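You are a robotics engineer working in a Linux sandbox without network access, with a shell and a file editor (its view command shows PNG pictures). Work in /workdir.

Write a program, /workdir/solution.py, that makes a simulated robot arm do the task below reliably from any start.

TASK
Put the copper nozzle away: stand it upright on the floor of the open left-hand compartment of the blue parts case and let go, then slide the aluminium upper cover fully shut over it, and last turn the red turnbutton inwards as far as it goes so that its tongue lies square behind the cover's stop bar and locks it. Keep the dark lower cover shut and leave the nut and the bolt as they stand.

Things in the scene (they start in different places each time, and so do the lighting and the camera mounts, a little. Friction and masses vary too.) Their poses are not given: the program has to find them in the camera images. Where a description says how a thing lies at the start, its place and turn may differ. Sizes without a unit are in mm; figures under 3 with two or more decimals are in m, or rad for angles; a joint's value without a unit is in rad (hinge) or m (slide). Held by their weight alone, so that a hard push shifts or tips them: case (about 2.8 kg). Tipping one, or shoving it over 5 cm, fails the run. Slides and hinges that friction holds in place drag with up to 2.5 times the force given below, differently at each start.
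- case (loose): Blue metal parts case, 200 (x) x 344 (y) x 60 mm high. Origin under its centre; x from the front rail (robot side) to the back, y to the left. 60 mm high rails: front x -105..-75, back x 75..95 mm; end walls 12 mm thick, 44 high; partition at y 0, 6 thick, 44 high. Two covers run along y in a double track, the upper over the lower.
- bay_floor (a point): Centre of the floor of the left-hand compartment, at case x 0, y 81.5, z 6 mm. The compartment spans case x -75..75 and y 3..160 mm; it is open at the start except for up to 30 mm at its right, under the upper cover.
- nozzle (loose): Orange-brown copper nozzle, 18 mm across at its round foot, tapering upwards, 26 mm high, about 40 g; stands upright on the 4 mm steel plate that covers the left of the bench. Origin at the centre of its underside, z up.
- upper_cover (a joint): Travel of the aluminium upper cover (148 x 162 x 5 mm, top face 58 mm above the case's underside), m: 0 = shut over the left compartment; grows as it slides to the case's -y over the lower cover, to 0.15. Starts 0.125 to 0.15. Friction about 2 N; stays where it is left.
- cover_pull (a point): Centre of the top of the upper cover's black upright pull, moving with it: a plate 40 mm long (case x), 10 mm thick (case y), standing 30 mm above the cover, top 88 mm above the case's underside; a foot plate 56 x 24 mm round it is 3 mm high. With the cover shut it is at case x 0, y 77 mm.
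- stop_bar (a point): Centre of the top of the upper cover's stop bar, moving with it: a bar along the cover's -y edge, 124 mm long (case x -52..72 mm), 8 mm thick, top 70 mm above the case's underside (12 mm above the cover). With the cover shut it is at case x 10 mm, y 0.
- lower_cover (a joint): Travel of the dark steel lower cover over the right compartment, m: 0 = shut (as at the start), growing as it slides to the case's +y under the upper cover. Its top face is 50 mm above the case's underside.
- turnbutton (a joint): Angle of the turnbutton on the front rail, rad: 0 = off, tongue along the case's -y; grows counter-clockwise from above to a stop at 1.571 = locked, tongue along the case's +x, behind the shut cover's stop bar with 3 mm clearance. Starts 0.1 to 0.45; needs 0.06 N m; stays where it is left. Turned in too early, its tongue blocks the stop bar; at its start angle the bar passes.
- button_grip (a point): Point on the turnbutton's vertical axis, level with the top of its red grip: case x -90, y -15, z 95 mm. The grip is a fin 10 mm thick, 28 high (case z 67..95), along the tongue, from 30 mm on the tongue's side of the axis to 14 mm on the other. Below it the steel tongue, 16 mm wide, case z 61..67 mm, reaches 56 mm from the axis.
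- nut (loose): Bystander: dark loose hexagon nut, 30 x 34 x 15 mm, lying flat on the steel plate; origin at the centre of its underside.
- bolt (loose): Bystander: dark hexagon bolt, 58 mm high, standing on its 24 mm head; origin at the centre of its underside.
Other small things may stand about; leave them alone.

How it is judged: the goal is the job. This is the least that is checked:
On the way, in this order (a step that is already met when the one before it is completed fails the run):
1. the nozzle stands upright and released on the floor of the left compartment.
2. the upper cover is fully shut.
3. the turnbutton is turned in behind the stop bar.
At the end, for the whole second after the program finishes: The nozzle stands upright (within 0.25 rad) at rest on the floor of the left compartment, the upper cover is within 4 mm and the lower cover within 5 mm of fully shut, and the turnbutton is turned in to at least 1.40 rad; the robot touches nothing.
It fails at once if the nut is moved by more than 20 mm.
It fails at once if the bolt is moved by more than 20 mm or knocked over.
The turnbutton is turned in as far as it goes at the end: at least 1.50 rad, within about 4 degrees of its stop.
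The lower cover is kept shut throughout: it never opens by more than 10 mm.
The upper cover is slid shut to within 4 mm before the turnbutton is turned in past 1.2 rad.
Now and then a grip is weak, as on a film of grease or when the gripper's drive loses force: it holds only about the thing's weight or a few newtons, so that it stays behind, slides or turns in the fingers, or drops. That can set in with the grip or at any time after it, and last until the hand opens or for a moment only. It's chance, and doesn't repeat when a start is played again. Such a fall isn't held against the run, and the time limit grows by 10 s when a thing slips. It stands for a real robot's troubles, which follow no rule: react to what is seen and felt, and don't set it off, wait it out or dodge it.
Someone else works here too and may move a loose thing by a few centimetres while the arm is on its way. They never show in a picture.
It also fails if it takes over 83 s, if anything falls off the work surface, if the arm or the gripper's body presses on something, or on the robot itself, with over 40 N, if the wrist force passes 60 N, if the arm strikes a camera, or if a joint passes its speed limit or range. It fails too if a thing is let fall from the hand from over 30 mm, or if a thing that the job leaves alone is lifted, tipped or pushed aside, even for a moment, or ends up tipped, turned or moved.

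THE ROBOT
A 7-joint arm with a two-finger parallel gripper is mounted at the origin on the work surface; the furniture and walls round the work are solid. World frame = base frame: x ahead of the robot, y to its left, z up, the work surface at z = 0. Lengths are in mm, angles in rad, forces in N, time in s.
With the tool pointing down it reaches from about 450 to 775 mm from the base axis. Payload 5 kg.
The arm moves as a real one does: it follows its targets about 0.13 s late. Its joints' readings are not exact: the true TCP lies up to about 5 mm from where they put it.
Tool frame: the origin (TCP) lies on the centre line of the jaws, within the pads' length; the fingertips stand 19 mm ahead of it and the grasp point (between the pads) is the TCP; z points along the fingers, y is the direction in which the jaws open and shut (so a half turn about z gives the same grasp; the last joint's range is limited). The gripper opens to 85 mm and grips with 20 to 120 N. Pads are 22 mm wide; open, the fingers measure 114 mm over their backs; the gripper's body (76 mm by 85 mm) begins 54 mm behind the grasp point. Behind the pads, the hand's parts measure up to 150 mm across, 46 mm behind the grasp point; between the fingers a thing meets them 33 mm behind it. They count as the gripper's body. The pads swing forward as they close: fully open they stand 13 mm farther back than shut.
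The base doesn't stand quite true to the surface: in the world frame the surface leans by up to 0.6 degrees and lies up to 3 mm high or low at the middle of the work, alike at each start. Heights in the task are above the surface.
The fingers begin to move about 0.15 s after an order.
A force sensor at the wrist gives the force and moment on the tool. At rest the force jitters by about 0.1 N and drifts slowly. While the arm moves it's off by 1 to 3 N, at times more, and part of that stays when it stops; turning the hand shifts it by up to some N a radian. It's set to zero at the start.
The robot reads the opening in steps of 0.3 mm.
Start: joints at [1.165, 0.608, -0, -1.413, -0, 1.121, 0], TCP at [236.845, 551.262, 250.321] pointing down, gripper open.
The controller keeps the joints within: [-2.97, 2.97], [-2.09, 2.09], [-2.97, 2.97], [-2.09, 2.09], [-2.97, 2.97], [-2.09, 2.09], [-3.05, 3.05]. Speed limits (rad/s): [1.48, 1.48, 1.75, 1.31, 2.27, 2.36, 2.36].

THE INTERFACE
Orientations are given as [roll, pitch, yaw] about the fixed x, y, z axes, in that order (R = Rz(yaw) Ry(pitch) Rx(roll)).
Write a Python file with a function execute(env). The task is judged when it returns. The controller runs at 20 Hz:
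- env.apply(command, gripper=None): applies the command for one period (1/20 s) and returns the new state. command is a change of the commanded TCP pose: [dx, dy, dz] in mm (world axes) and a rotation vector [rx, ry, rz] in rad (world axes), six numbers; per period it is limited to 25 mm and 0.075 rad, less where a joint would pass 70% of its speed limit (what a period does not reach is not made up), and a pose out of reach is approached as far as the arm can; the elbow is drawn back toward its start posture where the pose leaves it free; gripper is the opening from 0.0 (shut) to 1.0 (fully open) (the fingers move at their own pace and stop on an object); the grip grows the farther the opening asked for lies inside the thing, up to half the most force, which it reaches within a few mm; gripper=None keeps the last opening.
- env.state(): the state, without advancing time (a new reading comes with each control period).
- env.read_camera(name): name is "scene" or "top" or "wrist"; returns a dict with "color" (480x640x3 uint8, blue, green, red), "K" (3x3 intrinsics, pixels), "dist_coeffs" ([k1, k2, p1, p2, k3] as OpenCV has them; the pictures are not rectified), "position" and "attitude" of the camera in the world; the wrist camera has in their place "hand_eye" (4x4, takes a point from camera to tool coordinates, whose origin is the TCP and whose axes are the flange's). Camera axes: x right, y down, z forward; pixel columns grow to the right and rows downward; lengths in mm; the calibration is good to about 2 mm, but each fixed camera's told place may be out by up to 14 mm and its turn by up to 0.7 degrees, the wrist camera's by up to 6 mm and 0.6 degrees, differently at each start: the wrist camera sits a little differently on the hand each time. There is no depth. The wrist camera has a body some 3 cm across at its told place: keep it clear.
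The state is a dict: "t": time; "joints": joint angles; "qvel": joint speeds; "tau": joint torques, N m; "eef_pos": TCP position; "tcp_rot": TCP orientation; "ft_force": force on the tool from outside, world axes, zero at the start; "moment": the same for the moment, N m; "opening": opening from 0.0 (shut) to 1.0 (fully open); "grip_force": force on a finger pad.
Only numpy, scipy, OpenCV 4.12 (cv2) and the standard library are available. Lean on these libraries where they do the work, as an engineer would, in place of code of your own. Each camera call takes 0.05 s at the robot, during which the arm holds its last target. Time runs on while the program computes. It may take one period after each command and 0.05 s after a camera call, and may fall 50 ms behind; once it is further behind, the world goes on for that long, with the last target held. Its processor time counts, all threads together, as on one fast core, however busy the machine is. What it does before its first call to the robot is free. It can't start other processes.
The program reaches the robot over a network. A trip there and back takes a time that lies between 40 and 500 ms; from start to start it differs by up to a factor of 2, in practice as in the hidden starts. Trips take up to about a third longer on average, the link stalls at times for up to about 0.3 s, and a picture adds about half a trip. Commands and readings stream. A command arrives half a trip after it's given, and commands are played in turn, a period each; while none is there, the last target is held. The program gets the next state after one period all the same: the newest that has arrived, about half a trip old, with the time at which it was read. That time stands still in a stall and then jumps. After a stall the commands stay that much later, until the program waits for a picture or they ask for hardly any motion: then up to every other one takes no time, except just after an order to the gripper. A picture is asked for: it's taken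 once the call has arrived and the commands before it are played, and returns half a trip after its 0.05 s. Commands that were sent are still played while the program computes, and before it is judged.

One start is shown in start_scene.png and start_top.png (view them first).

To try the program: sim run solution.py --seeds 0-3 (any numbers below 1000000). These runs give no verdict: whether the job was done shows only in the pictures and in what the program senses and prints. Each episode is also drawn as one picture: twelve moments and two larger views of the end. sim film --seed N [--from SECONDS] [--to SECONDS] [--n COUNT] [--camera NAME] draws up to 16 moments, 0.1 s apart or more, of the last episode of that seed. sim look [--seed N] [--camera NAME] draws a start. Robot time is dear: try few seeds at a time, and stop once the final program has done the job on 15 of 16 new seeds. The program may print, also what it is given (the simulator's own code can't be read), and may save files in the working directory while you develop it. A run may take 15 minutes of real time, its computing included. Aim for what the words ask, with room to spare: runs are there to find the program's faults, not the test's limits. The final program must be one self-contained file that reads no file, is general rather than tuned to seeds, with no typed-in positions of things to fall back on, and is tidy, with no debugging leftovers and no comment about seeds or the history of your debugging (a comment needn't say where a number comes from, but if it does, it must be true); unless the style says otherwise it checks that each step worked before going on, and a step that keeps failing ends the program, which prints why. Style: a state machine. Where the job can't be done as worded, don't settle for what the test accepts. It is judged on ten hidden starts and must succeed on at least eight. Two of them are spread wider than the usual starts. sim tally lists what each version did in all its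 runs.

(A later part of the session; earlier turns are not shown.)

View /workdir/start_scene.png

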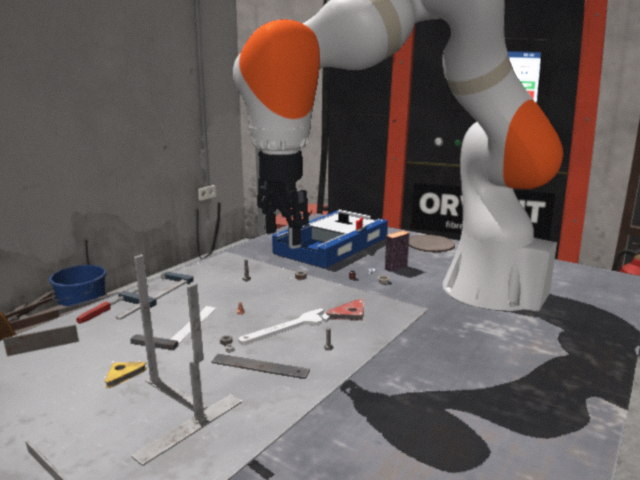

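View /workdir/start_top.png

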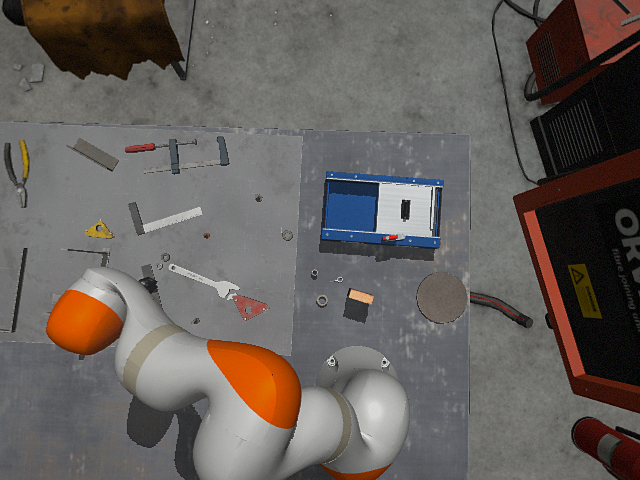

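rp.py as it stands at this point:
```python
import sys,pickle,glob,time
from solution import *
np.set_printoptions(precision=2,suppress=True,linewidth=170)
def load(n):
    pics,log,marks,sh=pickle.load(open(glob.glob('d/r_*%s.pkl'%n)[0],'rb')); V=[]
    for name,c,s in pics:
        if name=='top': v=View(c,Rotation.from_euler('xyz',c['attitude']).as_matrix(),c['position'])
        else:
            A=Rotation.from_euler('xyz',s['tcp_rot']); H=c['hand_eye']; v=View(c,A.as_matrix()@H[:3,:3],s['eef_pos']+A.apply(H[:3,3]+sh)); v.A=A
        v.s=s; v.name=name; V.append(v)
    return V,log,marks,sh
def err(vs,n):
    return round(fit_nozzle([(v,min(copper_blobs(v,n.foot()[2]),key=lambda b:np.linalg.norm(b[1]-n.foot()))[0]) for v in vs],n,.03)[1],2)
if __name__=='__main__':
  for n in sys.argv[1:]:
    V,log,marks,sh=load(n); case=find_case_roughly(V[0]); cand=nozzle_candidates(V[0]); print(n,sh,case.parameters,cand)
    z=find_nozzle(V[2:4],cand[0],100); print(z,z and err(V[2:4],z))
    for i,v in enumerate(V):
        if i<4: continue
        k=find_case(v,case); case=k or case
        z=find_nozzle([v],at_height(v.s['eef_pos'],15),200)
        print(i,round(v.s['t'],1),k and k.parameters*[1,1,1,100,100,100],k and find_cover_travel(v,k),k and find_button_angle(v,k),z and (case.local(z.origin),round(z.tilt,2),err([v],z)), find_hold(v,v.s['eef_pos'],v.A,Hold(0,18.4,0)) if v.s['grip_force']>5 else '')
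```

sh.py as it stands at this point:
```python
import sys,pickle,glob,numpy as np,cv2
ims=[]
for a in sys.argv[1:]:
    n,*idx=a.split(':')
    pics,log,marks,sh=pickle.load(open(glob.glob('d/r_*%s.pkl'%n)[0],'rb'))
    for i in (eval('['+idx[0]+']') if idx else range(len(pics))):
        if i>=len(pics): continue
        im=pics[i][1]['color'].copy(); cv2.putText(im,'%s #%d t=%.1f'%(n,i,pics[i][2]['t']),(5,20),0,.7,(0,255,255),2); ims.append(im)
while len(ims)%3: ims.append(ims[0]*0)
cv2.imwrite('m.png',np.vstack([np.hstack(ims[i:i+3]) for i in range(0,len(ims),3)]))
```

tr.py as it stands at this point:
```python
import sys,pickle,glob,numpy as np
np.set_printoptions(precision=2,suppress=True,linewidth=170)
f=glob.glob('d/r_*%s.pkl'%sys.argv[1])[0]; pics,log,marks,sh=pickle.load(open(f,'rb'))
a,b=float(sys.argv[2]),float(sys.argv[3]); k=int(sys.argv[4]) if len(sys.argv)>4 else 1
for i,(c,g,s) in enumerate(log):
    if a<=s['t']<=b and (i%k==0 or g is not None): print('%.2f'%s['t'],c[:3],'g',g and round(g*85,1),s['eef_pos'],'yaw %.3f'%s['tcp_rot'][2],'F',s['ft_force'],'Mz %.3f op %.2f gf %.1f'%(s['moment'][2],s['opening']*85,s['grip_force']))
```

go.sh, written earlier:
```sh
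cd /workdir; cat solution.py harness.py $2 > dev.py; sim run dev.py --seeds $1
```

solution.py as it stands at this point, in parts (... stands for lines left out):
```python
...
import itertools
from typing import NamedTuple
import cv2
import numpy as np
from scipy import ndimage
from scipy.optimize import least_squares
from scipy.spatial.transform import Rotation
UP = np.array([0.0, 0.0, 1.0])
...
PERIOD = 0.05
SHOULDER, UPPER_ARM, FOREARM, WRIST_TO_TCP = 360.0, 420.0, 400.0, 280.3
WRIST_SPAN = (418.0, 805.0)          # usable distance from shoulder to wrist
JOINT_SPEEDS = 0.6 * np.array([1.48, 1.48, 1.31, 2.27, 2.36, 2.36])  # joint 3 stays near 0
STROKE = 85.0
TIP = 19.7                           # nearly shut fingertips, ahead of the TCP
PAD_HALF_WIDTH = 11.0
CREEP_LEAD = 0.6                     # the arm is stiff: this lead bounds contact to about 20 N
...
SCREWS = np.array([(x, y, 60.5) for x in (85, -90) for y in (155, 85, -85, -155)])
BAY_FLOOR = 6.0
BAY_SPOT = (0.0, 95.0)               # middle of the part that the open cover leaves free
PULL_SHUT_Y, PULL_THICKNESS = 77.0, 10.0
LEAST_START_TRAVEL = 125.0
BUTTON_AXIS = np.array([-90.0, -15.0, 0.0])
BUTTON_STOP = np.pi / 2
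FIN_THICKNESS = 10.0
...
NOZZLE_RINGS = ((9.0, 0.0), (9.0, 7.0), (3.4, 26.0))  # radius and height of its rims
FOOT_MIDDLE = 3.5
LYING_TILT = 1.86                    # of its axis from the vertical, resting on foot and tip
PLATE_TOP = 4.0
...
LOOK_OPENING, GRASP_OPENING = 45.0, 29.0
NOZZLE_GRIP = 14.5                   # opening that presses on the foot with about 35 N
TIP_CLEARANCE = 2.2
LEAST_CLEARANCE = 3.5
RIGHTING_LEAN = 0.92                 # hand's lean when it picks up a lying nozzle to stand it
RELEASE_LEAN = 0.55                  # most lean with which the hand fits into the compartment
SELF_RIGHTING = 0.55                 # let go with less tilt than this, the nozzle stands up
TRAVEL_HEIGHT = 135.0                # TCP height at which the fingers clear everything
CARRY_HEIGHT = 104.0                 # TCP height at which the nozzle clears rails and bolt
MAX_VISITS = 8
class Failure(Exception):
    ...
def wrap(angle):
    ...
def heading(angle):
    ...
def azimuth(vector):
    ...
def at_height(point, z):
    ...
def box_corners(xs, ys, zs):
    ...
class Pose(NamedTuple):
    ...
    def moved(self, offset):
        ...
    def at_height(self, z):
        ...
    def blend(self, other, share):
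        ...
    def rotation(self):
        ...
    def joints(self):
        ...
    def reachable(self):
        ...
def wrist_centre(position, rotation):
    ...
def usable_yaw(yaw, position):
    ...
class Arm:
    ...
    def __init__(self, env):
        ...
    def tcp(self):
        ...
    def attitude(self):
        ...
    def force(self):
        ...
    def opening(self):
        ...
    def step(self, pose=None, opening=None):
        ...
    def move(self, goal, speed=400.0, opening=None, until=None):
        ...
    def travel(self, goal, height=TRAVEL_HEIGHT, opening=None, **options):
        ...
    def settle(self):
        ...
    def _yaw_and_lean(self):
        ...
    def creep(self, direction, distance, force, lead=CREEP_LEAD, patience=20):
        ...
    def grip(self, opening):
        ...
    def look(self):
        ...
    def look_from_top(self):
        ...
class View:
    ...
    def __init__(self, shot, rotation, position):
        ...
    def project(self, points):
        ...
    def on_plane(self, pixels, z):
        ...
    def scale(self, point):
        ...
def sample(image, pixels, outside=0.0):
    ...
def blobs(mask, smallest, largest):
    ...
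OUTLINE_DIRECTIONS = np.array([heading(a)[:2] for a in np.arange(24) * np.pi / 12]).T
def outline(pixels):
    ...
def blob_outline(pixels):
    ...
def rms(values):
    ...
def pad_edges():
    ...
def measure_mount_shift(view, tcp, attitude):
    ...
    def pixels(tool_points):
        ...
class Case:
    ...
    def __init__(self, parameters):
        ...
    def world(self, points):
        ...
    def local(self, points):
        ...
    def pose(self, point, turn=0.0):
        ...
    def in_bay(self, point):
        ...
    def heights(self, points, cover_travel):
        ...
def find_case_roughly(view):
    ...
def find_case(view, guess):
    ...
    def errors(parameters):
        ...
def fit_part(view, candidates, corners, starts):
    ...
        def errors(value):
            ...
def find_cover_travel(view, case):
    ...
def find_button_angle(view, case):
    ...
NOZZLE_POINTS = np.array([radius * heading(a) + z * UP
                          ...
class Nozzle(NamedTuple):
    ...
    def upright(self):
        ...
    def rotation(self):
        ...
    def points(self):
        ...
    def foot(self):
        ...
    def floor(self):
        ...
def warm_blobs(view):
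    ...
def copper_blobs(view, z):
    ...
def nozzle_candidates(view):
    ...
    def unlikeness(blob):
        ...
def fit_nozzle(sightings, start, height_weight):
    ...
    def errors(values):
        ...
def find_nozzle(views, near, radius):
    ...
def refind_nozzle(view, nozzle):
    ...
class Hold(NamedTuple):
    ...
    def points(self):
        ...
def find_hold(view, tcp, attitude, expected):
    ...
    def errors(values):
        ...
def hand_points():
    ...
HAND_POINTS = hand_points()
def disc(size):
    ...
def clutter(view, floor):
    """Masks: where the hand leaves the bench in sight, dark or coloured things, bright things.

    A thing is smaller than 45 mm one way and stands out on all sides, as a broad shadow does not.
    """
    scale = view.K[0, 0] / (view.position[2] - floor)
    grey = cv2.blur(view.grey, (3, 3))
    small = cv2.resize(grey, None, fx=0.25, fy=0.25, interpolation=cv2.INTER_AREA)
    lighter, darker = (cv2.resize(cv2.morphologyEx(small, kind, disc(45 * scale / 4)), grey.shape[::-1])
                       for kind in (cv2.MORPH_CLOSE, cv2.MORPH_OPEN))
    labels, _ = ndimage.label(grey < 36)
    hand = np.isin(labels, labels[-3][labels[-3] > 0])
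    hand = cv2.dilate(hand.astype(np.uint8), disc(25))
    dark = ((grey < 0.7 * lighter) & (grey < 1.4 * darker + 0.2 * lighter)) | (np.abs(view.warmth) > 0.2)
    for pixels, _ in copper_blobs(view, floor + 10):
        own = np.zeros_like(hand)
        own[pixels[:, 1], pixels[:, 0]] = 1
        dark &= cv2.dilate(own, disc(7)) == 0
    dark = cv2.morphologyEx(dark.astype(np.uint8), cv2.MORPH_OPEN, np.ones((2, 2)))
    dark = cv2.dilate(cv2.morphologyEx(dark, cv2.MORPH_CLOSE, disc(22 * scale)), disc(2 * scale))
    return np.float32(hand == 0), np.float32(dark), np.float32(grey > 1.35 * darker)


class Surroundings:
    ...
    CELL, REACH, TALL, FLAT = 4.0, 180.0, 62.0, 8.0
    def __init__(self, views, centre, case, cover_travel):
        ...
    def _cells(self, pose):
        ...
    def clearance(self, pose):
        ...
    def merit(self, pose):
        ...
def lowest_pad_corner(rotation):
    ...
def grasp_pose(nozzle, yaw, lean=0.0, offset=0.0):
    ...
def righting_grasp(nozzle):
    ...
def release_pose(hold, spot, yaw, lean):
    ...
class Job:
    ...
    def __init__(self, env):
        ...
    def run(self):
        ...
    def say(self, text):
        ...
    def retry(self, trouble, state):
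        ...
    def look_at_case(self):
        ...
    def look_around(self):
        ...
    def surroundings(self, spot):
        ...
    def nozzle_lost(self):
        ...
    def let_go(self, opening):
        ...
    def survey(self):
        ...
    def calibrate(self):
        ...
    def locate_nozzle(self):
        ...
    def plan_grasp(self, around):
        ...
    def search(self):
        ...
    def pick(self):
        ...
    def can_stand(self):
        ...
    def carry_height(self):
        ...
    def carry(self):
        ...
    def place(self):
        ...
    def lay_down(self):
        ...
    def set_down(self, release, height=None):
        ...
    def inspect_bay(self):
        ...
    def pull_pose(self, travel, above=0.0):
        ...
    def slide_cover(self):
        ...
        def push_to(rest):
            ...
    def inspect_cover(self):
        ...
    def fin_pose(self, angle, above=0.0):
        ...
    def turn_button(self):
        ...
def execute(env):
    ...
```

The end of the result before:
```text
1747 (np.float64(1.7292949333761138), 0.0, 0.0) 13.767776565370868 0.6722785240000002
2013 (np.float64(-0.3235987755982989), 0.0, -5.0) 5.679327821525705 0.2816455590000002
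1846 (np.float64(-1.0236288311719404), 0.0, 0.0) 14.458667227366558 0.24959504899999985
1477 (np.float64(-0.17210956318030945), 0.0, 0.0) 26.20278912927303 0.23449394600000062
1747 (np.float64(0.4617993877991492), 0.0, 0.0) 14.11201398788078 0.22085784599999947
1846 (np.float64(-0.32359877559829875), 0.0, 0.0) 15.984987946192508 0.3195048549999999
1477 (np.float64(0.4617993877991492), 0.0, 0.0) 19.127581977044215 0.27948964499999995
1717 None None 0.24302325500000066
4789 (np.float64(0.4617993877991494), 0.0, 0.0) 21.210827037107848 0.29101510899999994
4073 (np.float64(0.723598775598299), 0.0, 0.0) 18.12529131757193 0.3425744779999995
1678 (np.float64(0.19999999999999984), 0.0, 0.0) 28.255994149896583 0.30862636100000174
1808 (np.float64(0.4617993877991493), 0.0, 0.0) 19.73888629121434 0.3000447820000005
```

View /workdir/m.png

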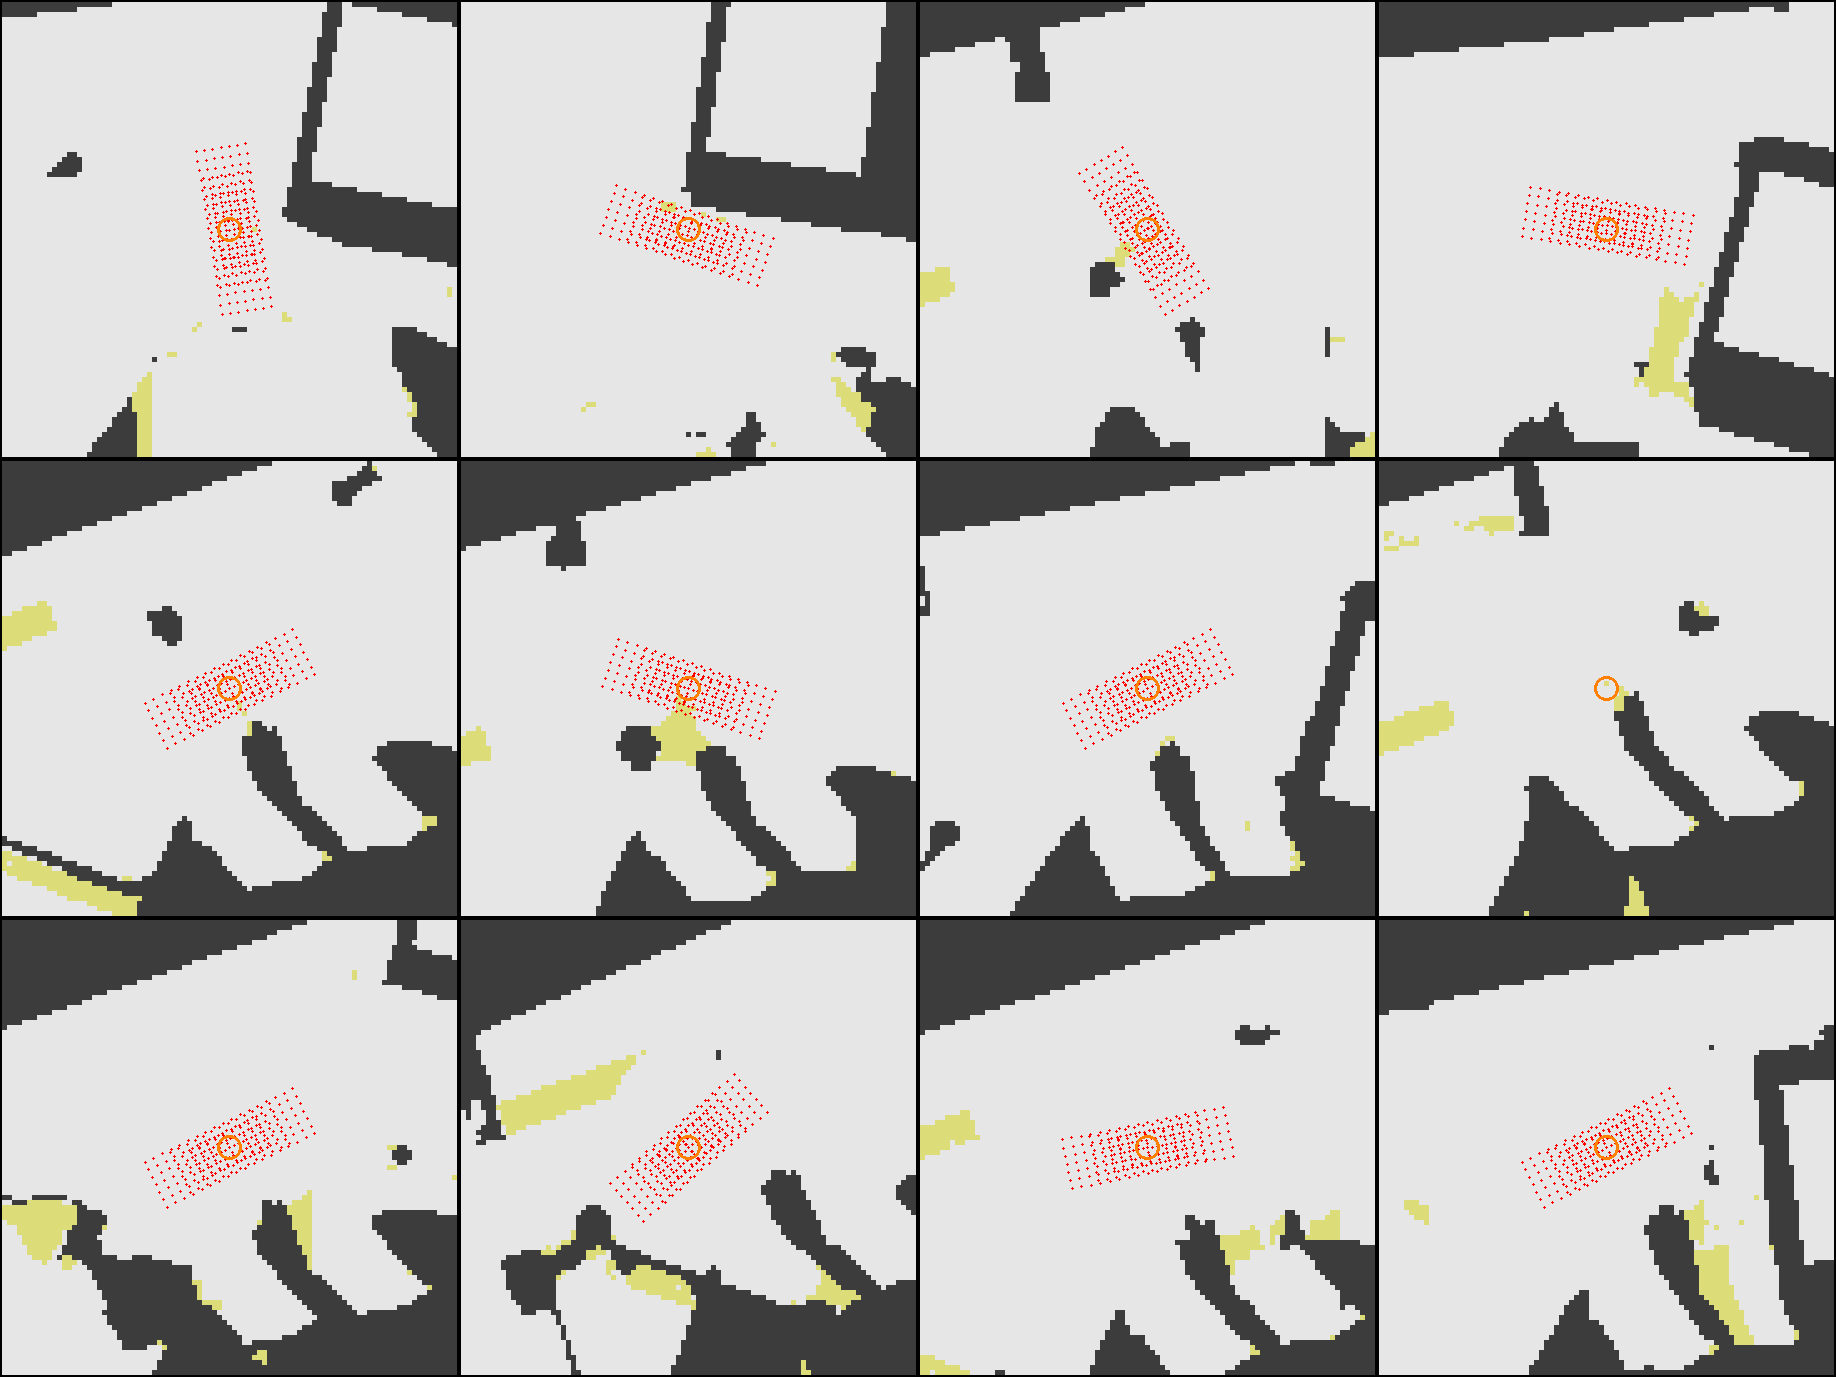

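```bash
cd /workdir; python3 - <<'E'
s=open('solution.py').read()
s=s.replace("(grey < 0.7 * lighter) & (grey < 1.4 * darker + 0.2 * lighter)","(grey < 0.75 * lighter) & (grey < 1.4 * darker + 0.3 * lighter)")
s=s.replace("    return np.float32(hand == 0), np.float32(dark), np.float32(grey > 1.35 * darker)","    bright = grey > 1.25 * np.maximum(darker, np.median(grey))\n    return np.float32(hand == 0), np.float32(dark), np.float32(bright)")
open('solution.py','w').write(s)
E
time ./go.sh 12-15 hook_drop.py
```

```text
seed 12: ran (34.93 s, 1.6 s of it while the program computed)
  peaks (forces smoothed over 0.04 s; joint_speed as a share of its limit): {'wrist_N': 4.67, 'joint_speed': 0.5}
  printed:
    drop at step 26
    d/r_9217245737.pkl
    [  0.0 s] survey
    [  0.0 s] calibrate
    [  0.3 s] locate_nozzle
    [  2.7 s] pick
    [  7.6 s] carry
    [  9.2 s]   the nozzle slipped out of the hand
    [  9.2 s] search
    [ 10.4 s] locate_nozzle
    [ 12.4 s]   there is no room for the hand round the nozzle
    [ 12.4 s] locate_nozzle
    [ 15.3 s]   there is no room for the hand round the nozzle
    [ 15.3 s] locate_nozzle
    [ 18.9 s]   there is no room for the hand round the nozzle
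    [ 18.9 s] locate_nozzle
    [ 22.4 s]   there is no room for the hand round the nozzle
    [ 22.4 s] locate_nozzle
    [ 25.9 s]   there is no room for the hand round the nozzle
    [ 25.9 s] locate_nozzle
    [ 29.4 s]   there is no room for the hand round the nozzle
    [ 29.4 s] locate_nozzle
    [ 33.3 s]   there is no room for the hand round the nozzle
    [ 33.3 s] giving up: 'locate_nozzle' keeps failing; last trouble: there is no room for the hand round the nozzle
seed 13: stopped at 103.01 s: out of time (103.01 s, 2.08 s of it while the program computed)
  peaks (forces smoothed over 0.04 s; joint_speed as a share of its limit): {'wrist_N': 25.38, 'joint_speed': 0.55}; upsets: ['nozzle was moved 32 mm at 1.1 s']
  printed:
    drop at step 26
    d/r_9217245555.pkl
    [  0.0 s] survey
    [  0.0 s] calibrate
    [  0.3 s] locate_nozzle
    [  3.1 s] pick
    [  8.5 s] carry
    [ 10.1 s]   the nozzle slipped out of the hand
    [ 10.1 s] search
    [ 11.4 s] locate_nozzle
    [ 13.9 s] pick
    [ 20.2 s] lay_down
    [ 26.6 s] locate_nozzle
    [ 29.1 s] pick
    [ 34.7 s] lay_down
    [ 39.9 s] locate_nozzle
    [ 42.5 s] pick
    [ 51.6 s] carry
    [ 52.0 s]   the nozzle slipped out of the hand
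    [ 52.0 s] search
    [ 56.8 s] locate_nozzle
    [ 59.0 s] pick
    [ 65.1 s] lay_down
    [ 70.8 s] locate_nozzle
    [ 73.7 s] pick
    [ 85.5 s] carry
    [ 90.6 s] place
    [ 97.3 s] inspect_bay
    [ 99.5 s] slide_cover
seed 14: ran (59.43 s, 0.75 s of it while the program computed)
  peaks (forces smoothed over 0.04 s; joint_speed as a share of its limit): {'wrist_N': 20.52, 'joint_speed': 0.67}
  printed:
    drop at step 14
    d/r_9217245652.pkl
    [  0.0 s] survey
    [  0.0 s] calibrate
    [  0.3 s] locate_nozzle
    [  3.1 s] pick
    [  9.0 s] carry
    [ 10.0 s]   the nozzle slipped out of the hand
    [ 10.0 s] search
    [ 11.7 s] locate_nozzle
    [ 13.7 s] pick
    [ 26.0 s] carry
    [ 33.0 s] place
    [ 40.0 s] inspect_bay
    [ 42.3 s] slide_cover
    [ 53.3 s] inspect_cover
    [ 54.4 s]   cannot make out the pull and the turnbutton
    [ 54.4 s] inspect_cover
    [ 54.9 s]   cannot make out the pull and the turnbutton
    [ 54.9 s] inspect_cover
    [ 55.4 s]   cannot make out the pull and the turnbutton
    [ 55.4 s] inspect_cover
    [ 55.9 s]   cannot make out the pull and the turnbutton
    [ 55.9 s] inspect_cover
    [ 56.5 s]   cannot make out the pull and the turnbutton
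    [ 56.5 s] inspect_cover
    [ 57.0 s]   cannot make out the pull and the turnbutton
    [ 57.0 s] inspect_cover
    [ 57.5 s]   cannot make out the pull and the turnbutton
    [ 57.5 s] inspect_cover
    [ 58.0 s]   cannot make out the pull and the turnbutton
    [ 58.0 s] giving up: 'inspect_cover' keeps failing; last trouble: cannot make out the pull and the turnbutton
seed 15: ran (70.39 s, 0.93 s of it while the program computed)
  peaks (forces smoothed over 0.04 s; joint_speed as a share of its limit): {'wrist_N': 23.44, 'joint_speed': 0.6}
  printed:
    drop at step 18
    d/r_9217245406.pkl
    [  0.0 s] survey
    [  0.0 s] calibrate
    [  0.3 s] locate_nozzle
    [  3.2 s] pick
    [  9.0 s] carry
    [ 10.2 s]   the nozzle slipped out of the hand
    [ 10.2 s] search
    [ 11.9 s] locate_nozzle
    [ 14.0 s] pick
    [ 18.0 s] lay_down
    [ 24.4 s] locate_nozzle
    [ 26.8 s] pick
    [ 36.1 s] carry
    [ 41.7 s] place
    [ 47.6 s] inspect_bay
    [ 49.8 s] slide_cover
    [ 60.1 s] inspect_cover
    [ 61.1 s]   cover 0.4 mm open, turnbutton at 0.42 rad
    [ 61.1 s] turn_button
    [ 68.0 s] inspect_cover
    [ 68.9 s]   cover 0.3 mm open, turnbutton at 1.58 rad
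    [ 68.9 s] done: the nozzle is put away, the cover shut and the turnbutton locked
seed 12 drawn, picture: /workdir/pics/film_27_12.png
seed 13 drawn, picture: /workdir/pics/film_27_13.png
seed 14 drawn, picture: /workdir/pics/film_27_14.png
seed 15 drawn, picture: /workdir/pics/film_27_15.png
4 run

real	6m21.066s
user	0m0.054s
sys	0m0.027s
```

```bash
cd /workdir; python3 - <<'E'
from rp import *
for n in ('5555','5652','5406'):
    V,log,marks,sh=load(n); print(n,[(i,round(v.s['t'],1)) for i,v in enumerate(V)])
E
python3 sh.py 5737:5,6,7 5555:7,9,10,12,13,14,15,16 5652:-1; python3 tr.py 5555 49 52.2 3; python3 tr.py 5652 13.7 42 12
```

View /workdir/m.png

```text
5555 [(0, 0.1), (1, 0.3), (2, 2.1), (3, 3.1), (4, 4.5), (5, 11.4), (6, 12.6), (7, 13.9), (8, 15.9), (9, 28.1), (10, 29.1), (11, 30.9), (12, 41.5), (13, 42.5), (14, 47.6), (15, 56.8), (16, 57.9), (17, 59.0), (18, 61.0), (19, 72.7), (20, 73.7), (21, 81.4), (22, 90.6), (23, 99.5), (24, 100.5)]
5652 [(0, 0.1), (1, 0.3), (2, 2.1), (3, 3.1), (4, 5.1), (5, 11.7), (6, 12.8), (7, 13.7), (8, 20.1), (9, 33.0), (10, 42.3), (11, 43.4), (12, 48.7), (13, 54.4), (14, 54.9), (15, 55.4), (16, 55.9), (17, 56.5), (18, 57.0), (19, 57.5), (20, 58.0)]
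5406 [(0, 0.1), (1, 0.3), (2, 2.3), (3, 3.2), (4, 4.5), (5, 11.9), (6, 13.0), (7, 14.0), (8, 15.4), (9, 25.8), (10, 26.8), (11, 31.6), (12, 41.7), (13, 49.8), (14, 50.7), (15, 55.9), (16, 61.1), (17, 62.9), (18, 68.9)]
49.08 [ 0.   0.  -0.2] g None [350.13 279.54  29.2 ] yaw 2.891 F [ 1.42 -0.37 -0.2 ] Mz 0.013 op 28.97 gf 0.0
49.23 [ 0.    0.   -0.12] g None [350.14 279.54  29.05] yaw 2.891 F [ 1.29 -0.44  0.15] Mz -0.002 op 28.97 gf 0.0
49.38 [ 0.   0.  -0.2] g None [350.14 279.54  28.58] yaw 2.891 F [ 1.44 -0.36 -0.36] Mz 0.004 op 28.97 gf 0.0
49.52 [ 0.    0.   -0.13] g None [350.14 279.53  28.17] yaw 2.891 F [ 1.34 -0.59 -0.13] Mz 0.006 op 28.97 gf 0.0
49.67 [ 0.    0.   -0.14] g None [350.14 279.54  27.73] yaw 2.891 F [ 1.2  -0.4  -0.03] Mz 0.007 op 28.97 gf 0.0
49.83 [ 0.    0.   -0.14] g None [350.14 279.53  27.3 ] yaw 2.891 F [ 1.24 -0.31 -0.04] Mz -0.003 op 28.97 gf 0.0
49.98 [ 0.    0.   -0.14] g None [350.15 279.54  26.87] yaw 2.891 F [ 1.35 -0.42 -0.05] Mz 0.002 op 28.97 gf 0.0
50.12 [ 0.    0.   -0.17] g None [350.14 279.54  26.44] yaw 2.891 F [ 0.96 -0.62 -0.02] Mz -0.007 op 28.97 gf 0.0
50.27 [ 0.    0.   -0.13] g None [350.15 279.54  26.03] yaw 2.891 F [ 0.96 -0.45 -0.25] Mz -0.007 op 28.97 gf 0.0
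50.42 [ 0.    0.   -0.14] g None [350.14 279.54  25.58] yaw 2.891 F [ 0.71 -0.52 -0.14] Mz 0.003 op 28.97 gf 0.0
50.57 [ 0.    0.   -0.11] g None [350.12 279.55  25.26] yaw 2.891 F [ 1.59 -0.79  3.31] Mz -0.003 op 28.97 gf 1.8
50.73 [0.  0.  0.3] g None [350.1  279.56  25.09] yaw 2.891 F [ 2.67 -1.26  8.06] Mz 0.060 op 28.97 gf 4.2
50.87 [0.  0.  0.3] g None [350.13 279.55  25.39] yaw 2.891 F [ 1.24 -0.47  0.65] Mz 0.011 op 28.97 gf 0.5
51.02 [0. 0. 0.] g None [350.15 279.54  26.43] yaw 2.891 F [ 1.29 -0.18 -0.25] Mz 0.002 op 28.97 gf 0.0
51.17 [0. 0. 0.] g 14.5 [350.15 279.54  26.88] yaw 2.891 F [ 1.29 -0.24 -0.29] Mz 0.000 op 28.97 gf 0.0
51.33 [0. 0. 0.] g None [350.14 279.54  26.93] yaw 2.891 F [ 1.37 -0.15 -0.19] Mz 0.004 op 28.97 gf 0.0
51.48 [0. 0. 0.] g None [350.14 279.53  26.95] yaw 2.891 F [ 1.76 -0.18  1.27] Mz 0.035 op 15.37 gf 34.6
51.62 [0.   0.   1.26] g None [350.14 279.54  26.98] yaw 2.891 F [ 1.27 -0.25  0.75] Mz 0.035 op 15.37 gf 37.7
51.77 [0.   0.   8.84] g None [350.09 279.54  27.76] yaw 2.891 F [ 1.63 -0.34 -1.37] Mz -0.013 op 17.44 gf 1.9
51.92 [ 0.    0.   11.37] g None [350.03 279.46  40.44] yaw 2.890 F [ 1.64 -0.23 -2.78] Mz 0.001 op 15.37 gf 0.0
52.08 [0.   0.   7.06] g None [350.31 279.61  71.5 ] yaw 2.891 F [1.98 0.04 0.69] Mz -0.002 op 14.48 gf 0.0
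13.97 [0.02 0.03 0.  ] g 45.0 [567.5  224.75 134.99] yaw 0.220 F [-0.24  0.16 -0.27] Mz 0.010 op 85.14 gf 0.0
14.32 [0.23 0.46 0.  ] g None [567.83 225.37 134.97] yaw 0.254 F [ 0.59  0.38 -0.74] Mz -0.015 op 61.19 gf 0.0
14.93 [0.25 0.49 0.  ] g None [570.55 230.82 134.95] yaw 0.539 F [-0.7   0.26  0.42] Mz 0.022 op 44.93 gf 0.0
15.52 [0.25 0.49 0.  ] g None [573.44 236.68 134.91] yaw 0.846 F [ 0.37 -0.42  0.42] Mz 0.004 op 44.93 gf 0.0
16.07 [0.25 0.49 0.  ] g None [576.1  242.1  134.83] yaw 1.132 F [-0.59  0.13 -0.12] Mz 0.003 op 44.93 gf 0.0
16.72 [0.25 0.49 0.  ] g None [578.47 246.81 134.82] yaw 1.379 F [ 0.39  0.22 -0.29] Mz -0.007 op 44.93 gf 0.0
17.32 [0.25 0.49 0.  ] g None [581.57 252.82 134.91] yaw 1.694 F [-0.44  0.22 -0.69] Mz -0.000 op 44.93 gf 0.0
17.92 [0.25 0.49 0.  ] g None [584.59 258.69 134.97] yaw 2.001 F [-0.86 -0.1   0.08] Mz -0.001 op 44.93 gf 0.0
18.52 [0.25 0.49 0.  ] g None [587.7  264.7  134.98] yaw 2.317 F [0.18 0.02 0.07] Mz -0.007 op 44.93 gf 0.0
18.97 [ 0.    0.   -2.08] g 45.0 [589.94 268.99 134.91] yaw 2.540 F [-0.2 -0.2 -0.6] Mz -0.007 op 44.93 gf 0.0
19.12 [  0.     0.   -14.38] g None [590.25 269.92 134.92] yaw 2.587 F [ 0.12  0.69 -0.58] Mz -0.001 op 44.93 gf 0.0
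19.73 [0. 0. 0.] g None [590.2  270.19  83.73] yaw 2.609 F [ 0.13  0.12 -0.74] Mz 0.004 op 44.93 gf 0.0
20.19 [-0.01 -0.   -0.21] g 29.0 [590.3 270.2  83.2] yaw 2.610 F [-0.2   0.12 -0.31] Mz -0.011 op 44.93 gf 0.0
20.64 [-0.09 -0.05 -3.42] g None [590.27 270.13  81.11] yaw 2.613 F [-0.    0.34  0.56] Mz -0.001 op 28.97 gf 0.0
21.25 [-0.02 -0.01 -0.64] g None [589.44 269.65  48.04] yaw 2.668 F [-0.26  0.43 -0.19] Mz 0.008 op 28.97 gf 0.0
21.84 [ 0.   0.  -0.2] g None [589.02 269.4   31.92] yaw 2.695 F [0.29 0.39 0.08] Mz 0.003 op 28.97 gf 0.0
22.45 [ 0.    0.   -0.04] g None [589.03 269.4   31.2 ] yaw 2.695 F [0.18 0.07 0.13] Mz 0.002 op 28.97 gf 0.0
23.04 [ 0.    0.   -0.11] g None [589.02 269.4   30.24] yaw 2.696 F [0.38 0.29 0.23] Mz 0.005 op 28.97 gf 0.0
23.64 [ 0.    0.   -0.08] g None [589.02 269.41  29.22] yaw 2.696 F [0.35 0.36 0.07] Mz 0.002 op 28.97 gf 0.0
24.24 [ 0.    0.   -0.08] g None [589.02 269.4   28.29] yaw 2.697 F [ 0.18  0.18 -0.24] Mz 0.009 op 28.97 gf 0.0
24.85 [0.  0.  0.5] g None [589.02 269.41  27.67] yaw 2.698 F [0.24 0.04 6.84] Mz 0.066 op 28.97 gf 3.5
25.39 [0. 0. 0.] g 14.5 [589.03 269.41  29.4 ] yaw 2.696 F [-0.33  0.27 -0.48] Mz -0.008 op 28.97 gf 0.0
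25.43 [0. 0. 0.] g None [589.03 269.4   29.45] yaw 2.696 F [-0.38  0.25 -0.52] Mz -0.007 op 28.97 gf 0.0
26.05 [0.   0.   1.23] g None [589.03 269.4   29.56] yaw 2.696 F [-0.13  0.2   0.67] Mz 0.021 op 15.37 gf 37.6
26.65 [-0.08 -0.47  0.  ] g None [588.99 269.45  65.15] yaw 2.679 F [-0.26  1.6  -1.11] Mz 0.003 op 15.37 gf 37.6
27.25 [-0.45 -2.51  0.  ] g None [588.06 263.18 103.83] yaw 2.595 F [ 0.48  0.73 -0.37] Mz -0.023 op 15.37 gf 37.5
27.84 [-0.45 -2.51  0.  ] g None [582.85 234.35 104.05] yaw 2.323 F [-0.55  0.57 -0.72] Mz -0.009 op 15.37 gf 37.5
28.45 [-0.45 -2.51  0.  ] g None [577.28 203.81 104.01] yaw 2.034 F [ 0.09  0.33 -0.87] Mz -0.004 op 15.37 gf 37.5
29.04 [-0.45 -2.51  0.  ] g None [571.9  174.12 103.99] yaw 1.754 F [-0.46  0.87 -0.01] Mz -0.015 op 15.37 gf 37.5
29.60 [-0.45 -2.51  0.  ] g None [566.81 146.09 103.95] yaw 1.489 F [-0.22 -0.15 -0.1 ] Mz -0.009 op 15.37 gf 37.5
30.25 [-0.45 -2.51  0.  ] g None [560.9  113.46 103.91] yaw 1.181 F [-0.5  -0.13 -0.94] Mz -0.005 op 15.37 gf 37.5
30.84 [-0.45 -2.51  0.  ] g None [555.54  83.81 103.91] yaw 0.901 F [-0.18  0.19 -0.16] Mz -0.019 op 15.37 gf 37.5
31.44 [-0.45 -2.51  0.  ] g None [550.14  53.77 103.93] yaw 0.616 F [-0.11  0.63 -0.3 ] Mz -0.012 op 15.37 gf 37.5
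32.05 [-0.2 -1.1  0. ] g None [544.69  23.29 103.96] yaw 0.328 F [-0.16  0.4  -1.25] Mz -0.006 op 15.37 gf 37.5
32.63 [0. 0. 0.] g None [541.68   6.51 103.98] yaw 0.170 F [-0.43  0.39 -0.83] Mz 0.008 op 15.37 gf 37.5
33.65 [ 0.12 -0.38  0.  ] g None [541.98   5.23 103.92] yaw 0.378 F [ 0.09  0.12 -0.1 ] Mz -0.009 op 15.37 gf 37.5
34.24 [ 0.12 -0.38  0.  ] g None [543.23   0.58 103.78] yaw 1.086 F [-0.85  1.31 -0.93] Mz 0.006 op 15.37 gf 37.5
34.85 [ 0.    0.   -0.69] g None [544.64  -3.04 103.92] yaw 1.681 F [-0.36  0.46 -1.18] Mz -0.004 op 15.37 gf 37.5
35.45 [ 0.    0.   -2.08] g None [544.93  -3.27  60.62] yaw 1.746 F [-0.11 -0.56 -1.1 ] Mz 0.007 op 15.37 gf 37.6
36.05 [ 0.    0.   -0.18] g None [544.82  -3.34  35.94] yaw 1.746 F [-0.33  0.04 -0.49] Mz -0.012 op 15.37 gf 37.6
36.65 [ 0.    0.   -0.15] g None [544.82  -3.33  34.41] yaw 1.746 F [-0.13  0.1  -0.75] Mz -0.004 op 15.37 gf 37.6
37.23 [ 0.    0.   -0.17] g None [544.82  -3.33  32.93] yaw 1.746 F [ 0.38 -0.01 -0.39] Mz -0.001 op 15.37 gf 37.6
37.85 [ 0.    0.   -0.15] g None [544.82  -3.33  31.36] yaw 1.746 F [ 0.14 -0.08 -0.27] Mz 0.011 op 15.37 gf 37.6
38.45 [ 0.    0.   -0.15] g None [544.84  -3.35  29.87] yaw 1.746 F [0.17 0.33 2.04] Mz -0.017 op 15.37 gf 39.0
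38.64 [0. 0. 0.] g 29.0 [544.87  -3.37  29.56] yaw 1.746 F [-1.95  2.18 10.64] Mz -0.191 op 15.37 gf 43.6
39.05 [0. 0. 0.] g None [544.83  -3.34  29.79] yaw 1.746 F [ 0.02 -0.38 -0.4 ] Mz 0.007 op 28.97 gf 0.0
39.64 [ 0.    0.   10.69] g None [544.74  -3.35  49.01] yaw 1.747 F [ 0.27 -0.57 -1.37] Mz 0.007 op 28.97 gf 0.0
39.99 [ 0.02 -0.17  0.14] g 45.0 [545.12  -3.27 117.69] yaw 1.746 F [-0.44  0.67  1.68] Mz -0.001 op 28.97 gf 0.0
40.25 [ 0.19 -1.82  1.56] g None [544.89  -3.57 134.64] yaw 1.739 F [-0.89  0.76  0.14] Mz -0.004 op 29.56 gf 0.0
40.85 [ 0.27 -2.65  2.27] g None [547.09 -26.84 154.73] yaw 1.214 F [-0.26  0.08 -0.46] Mz -0.006 op 44.93 gf 0.0
41.44 [ 0.15 -1.49  1.27] g None [550.38 -57.91 181.6 ] yaw 0.501 F [ 0.26  0.31 -0.84] Mz -0.006 op 44.93 gf 0.0
```

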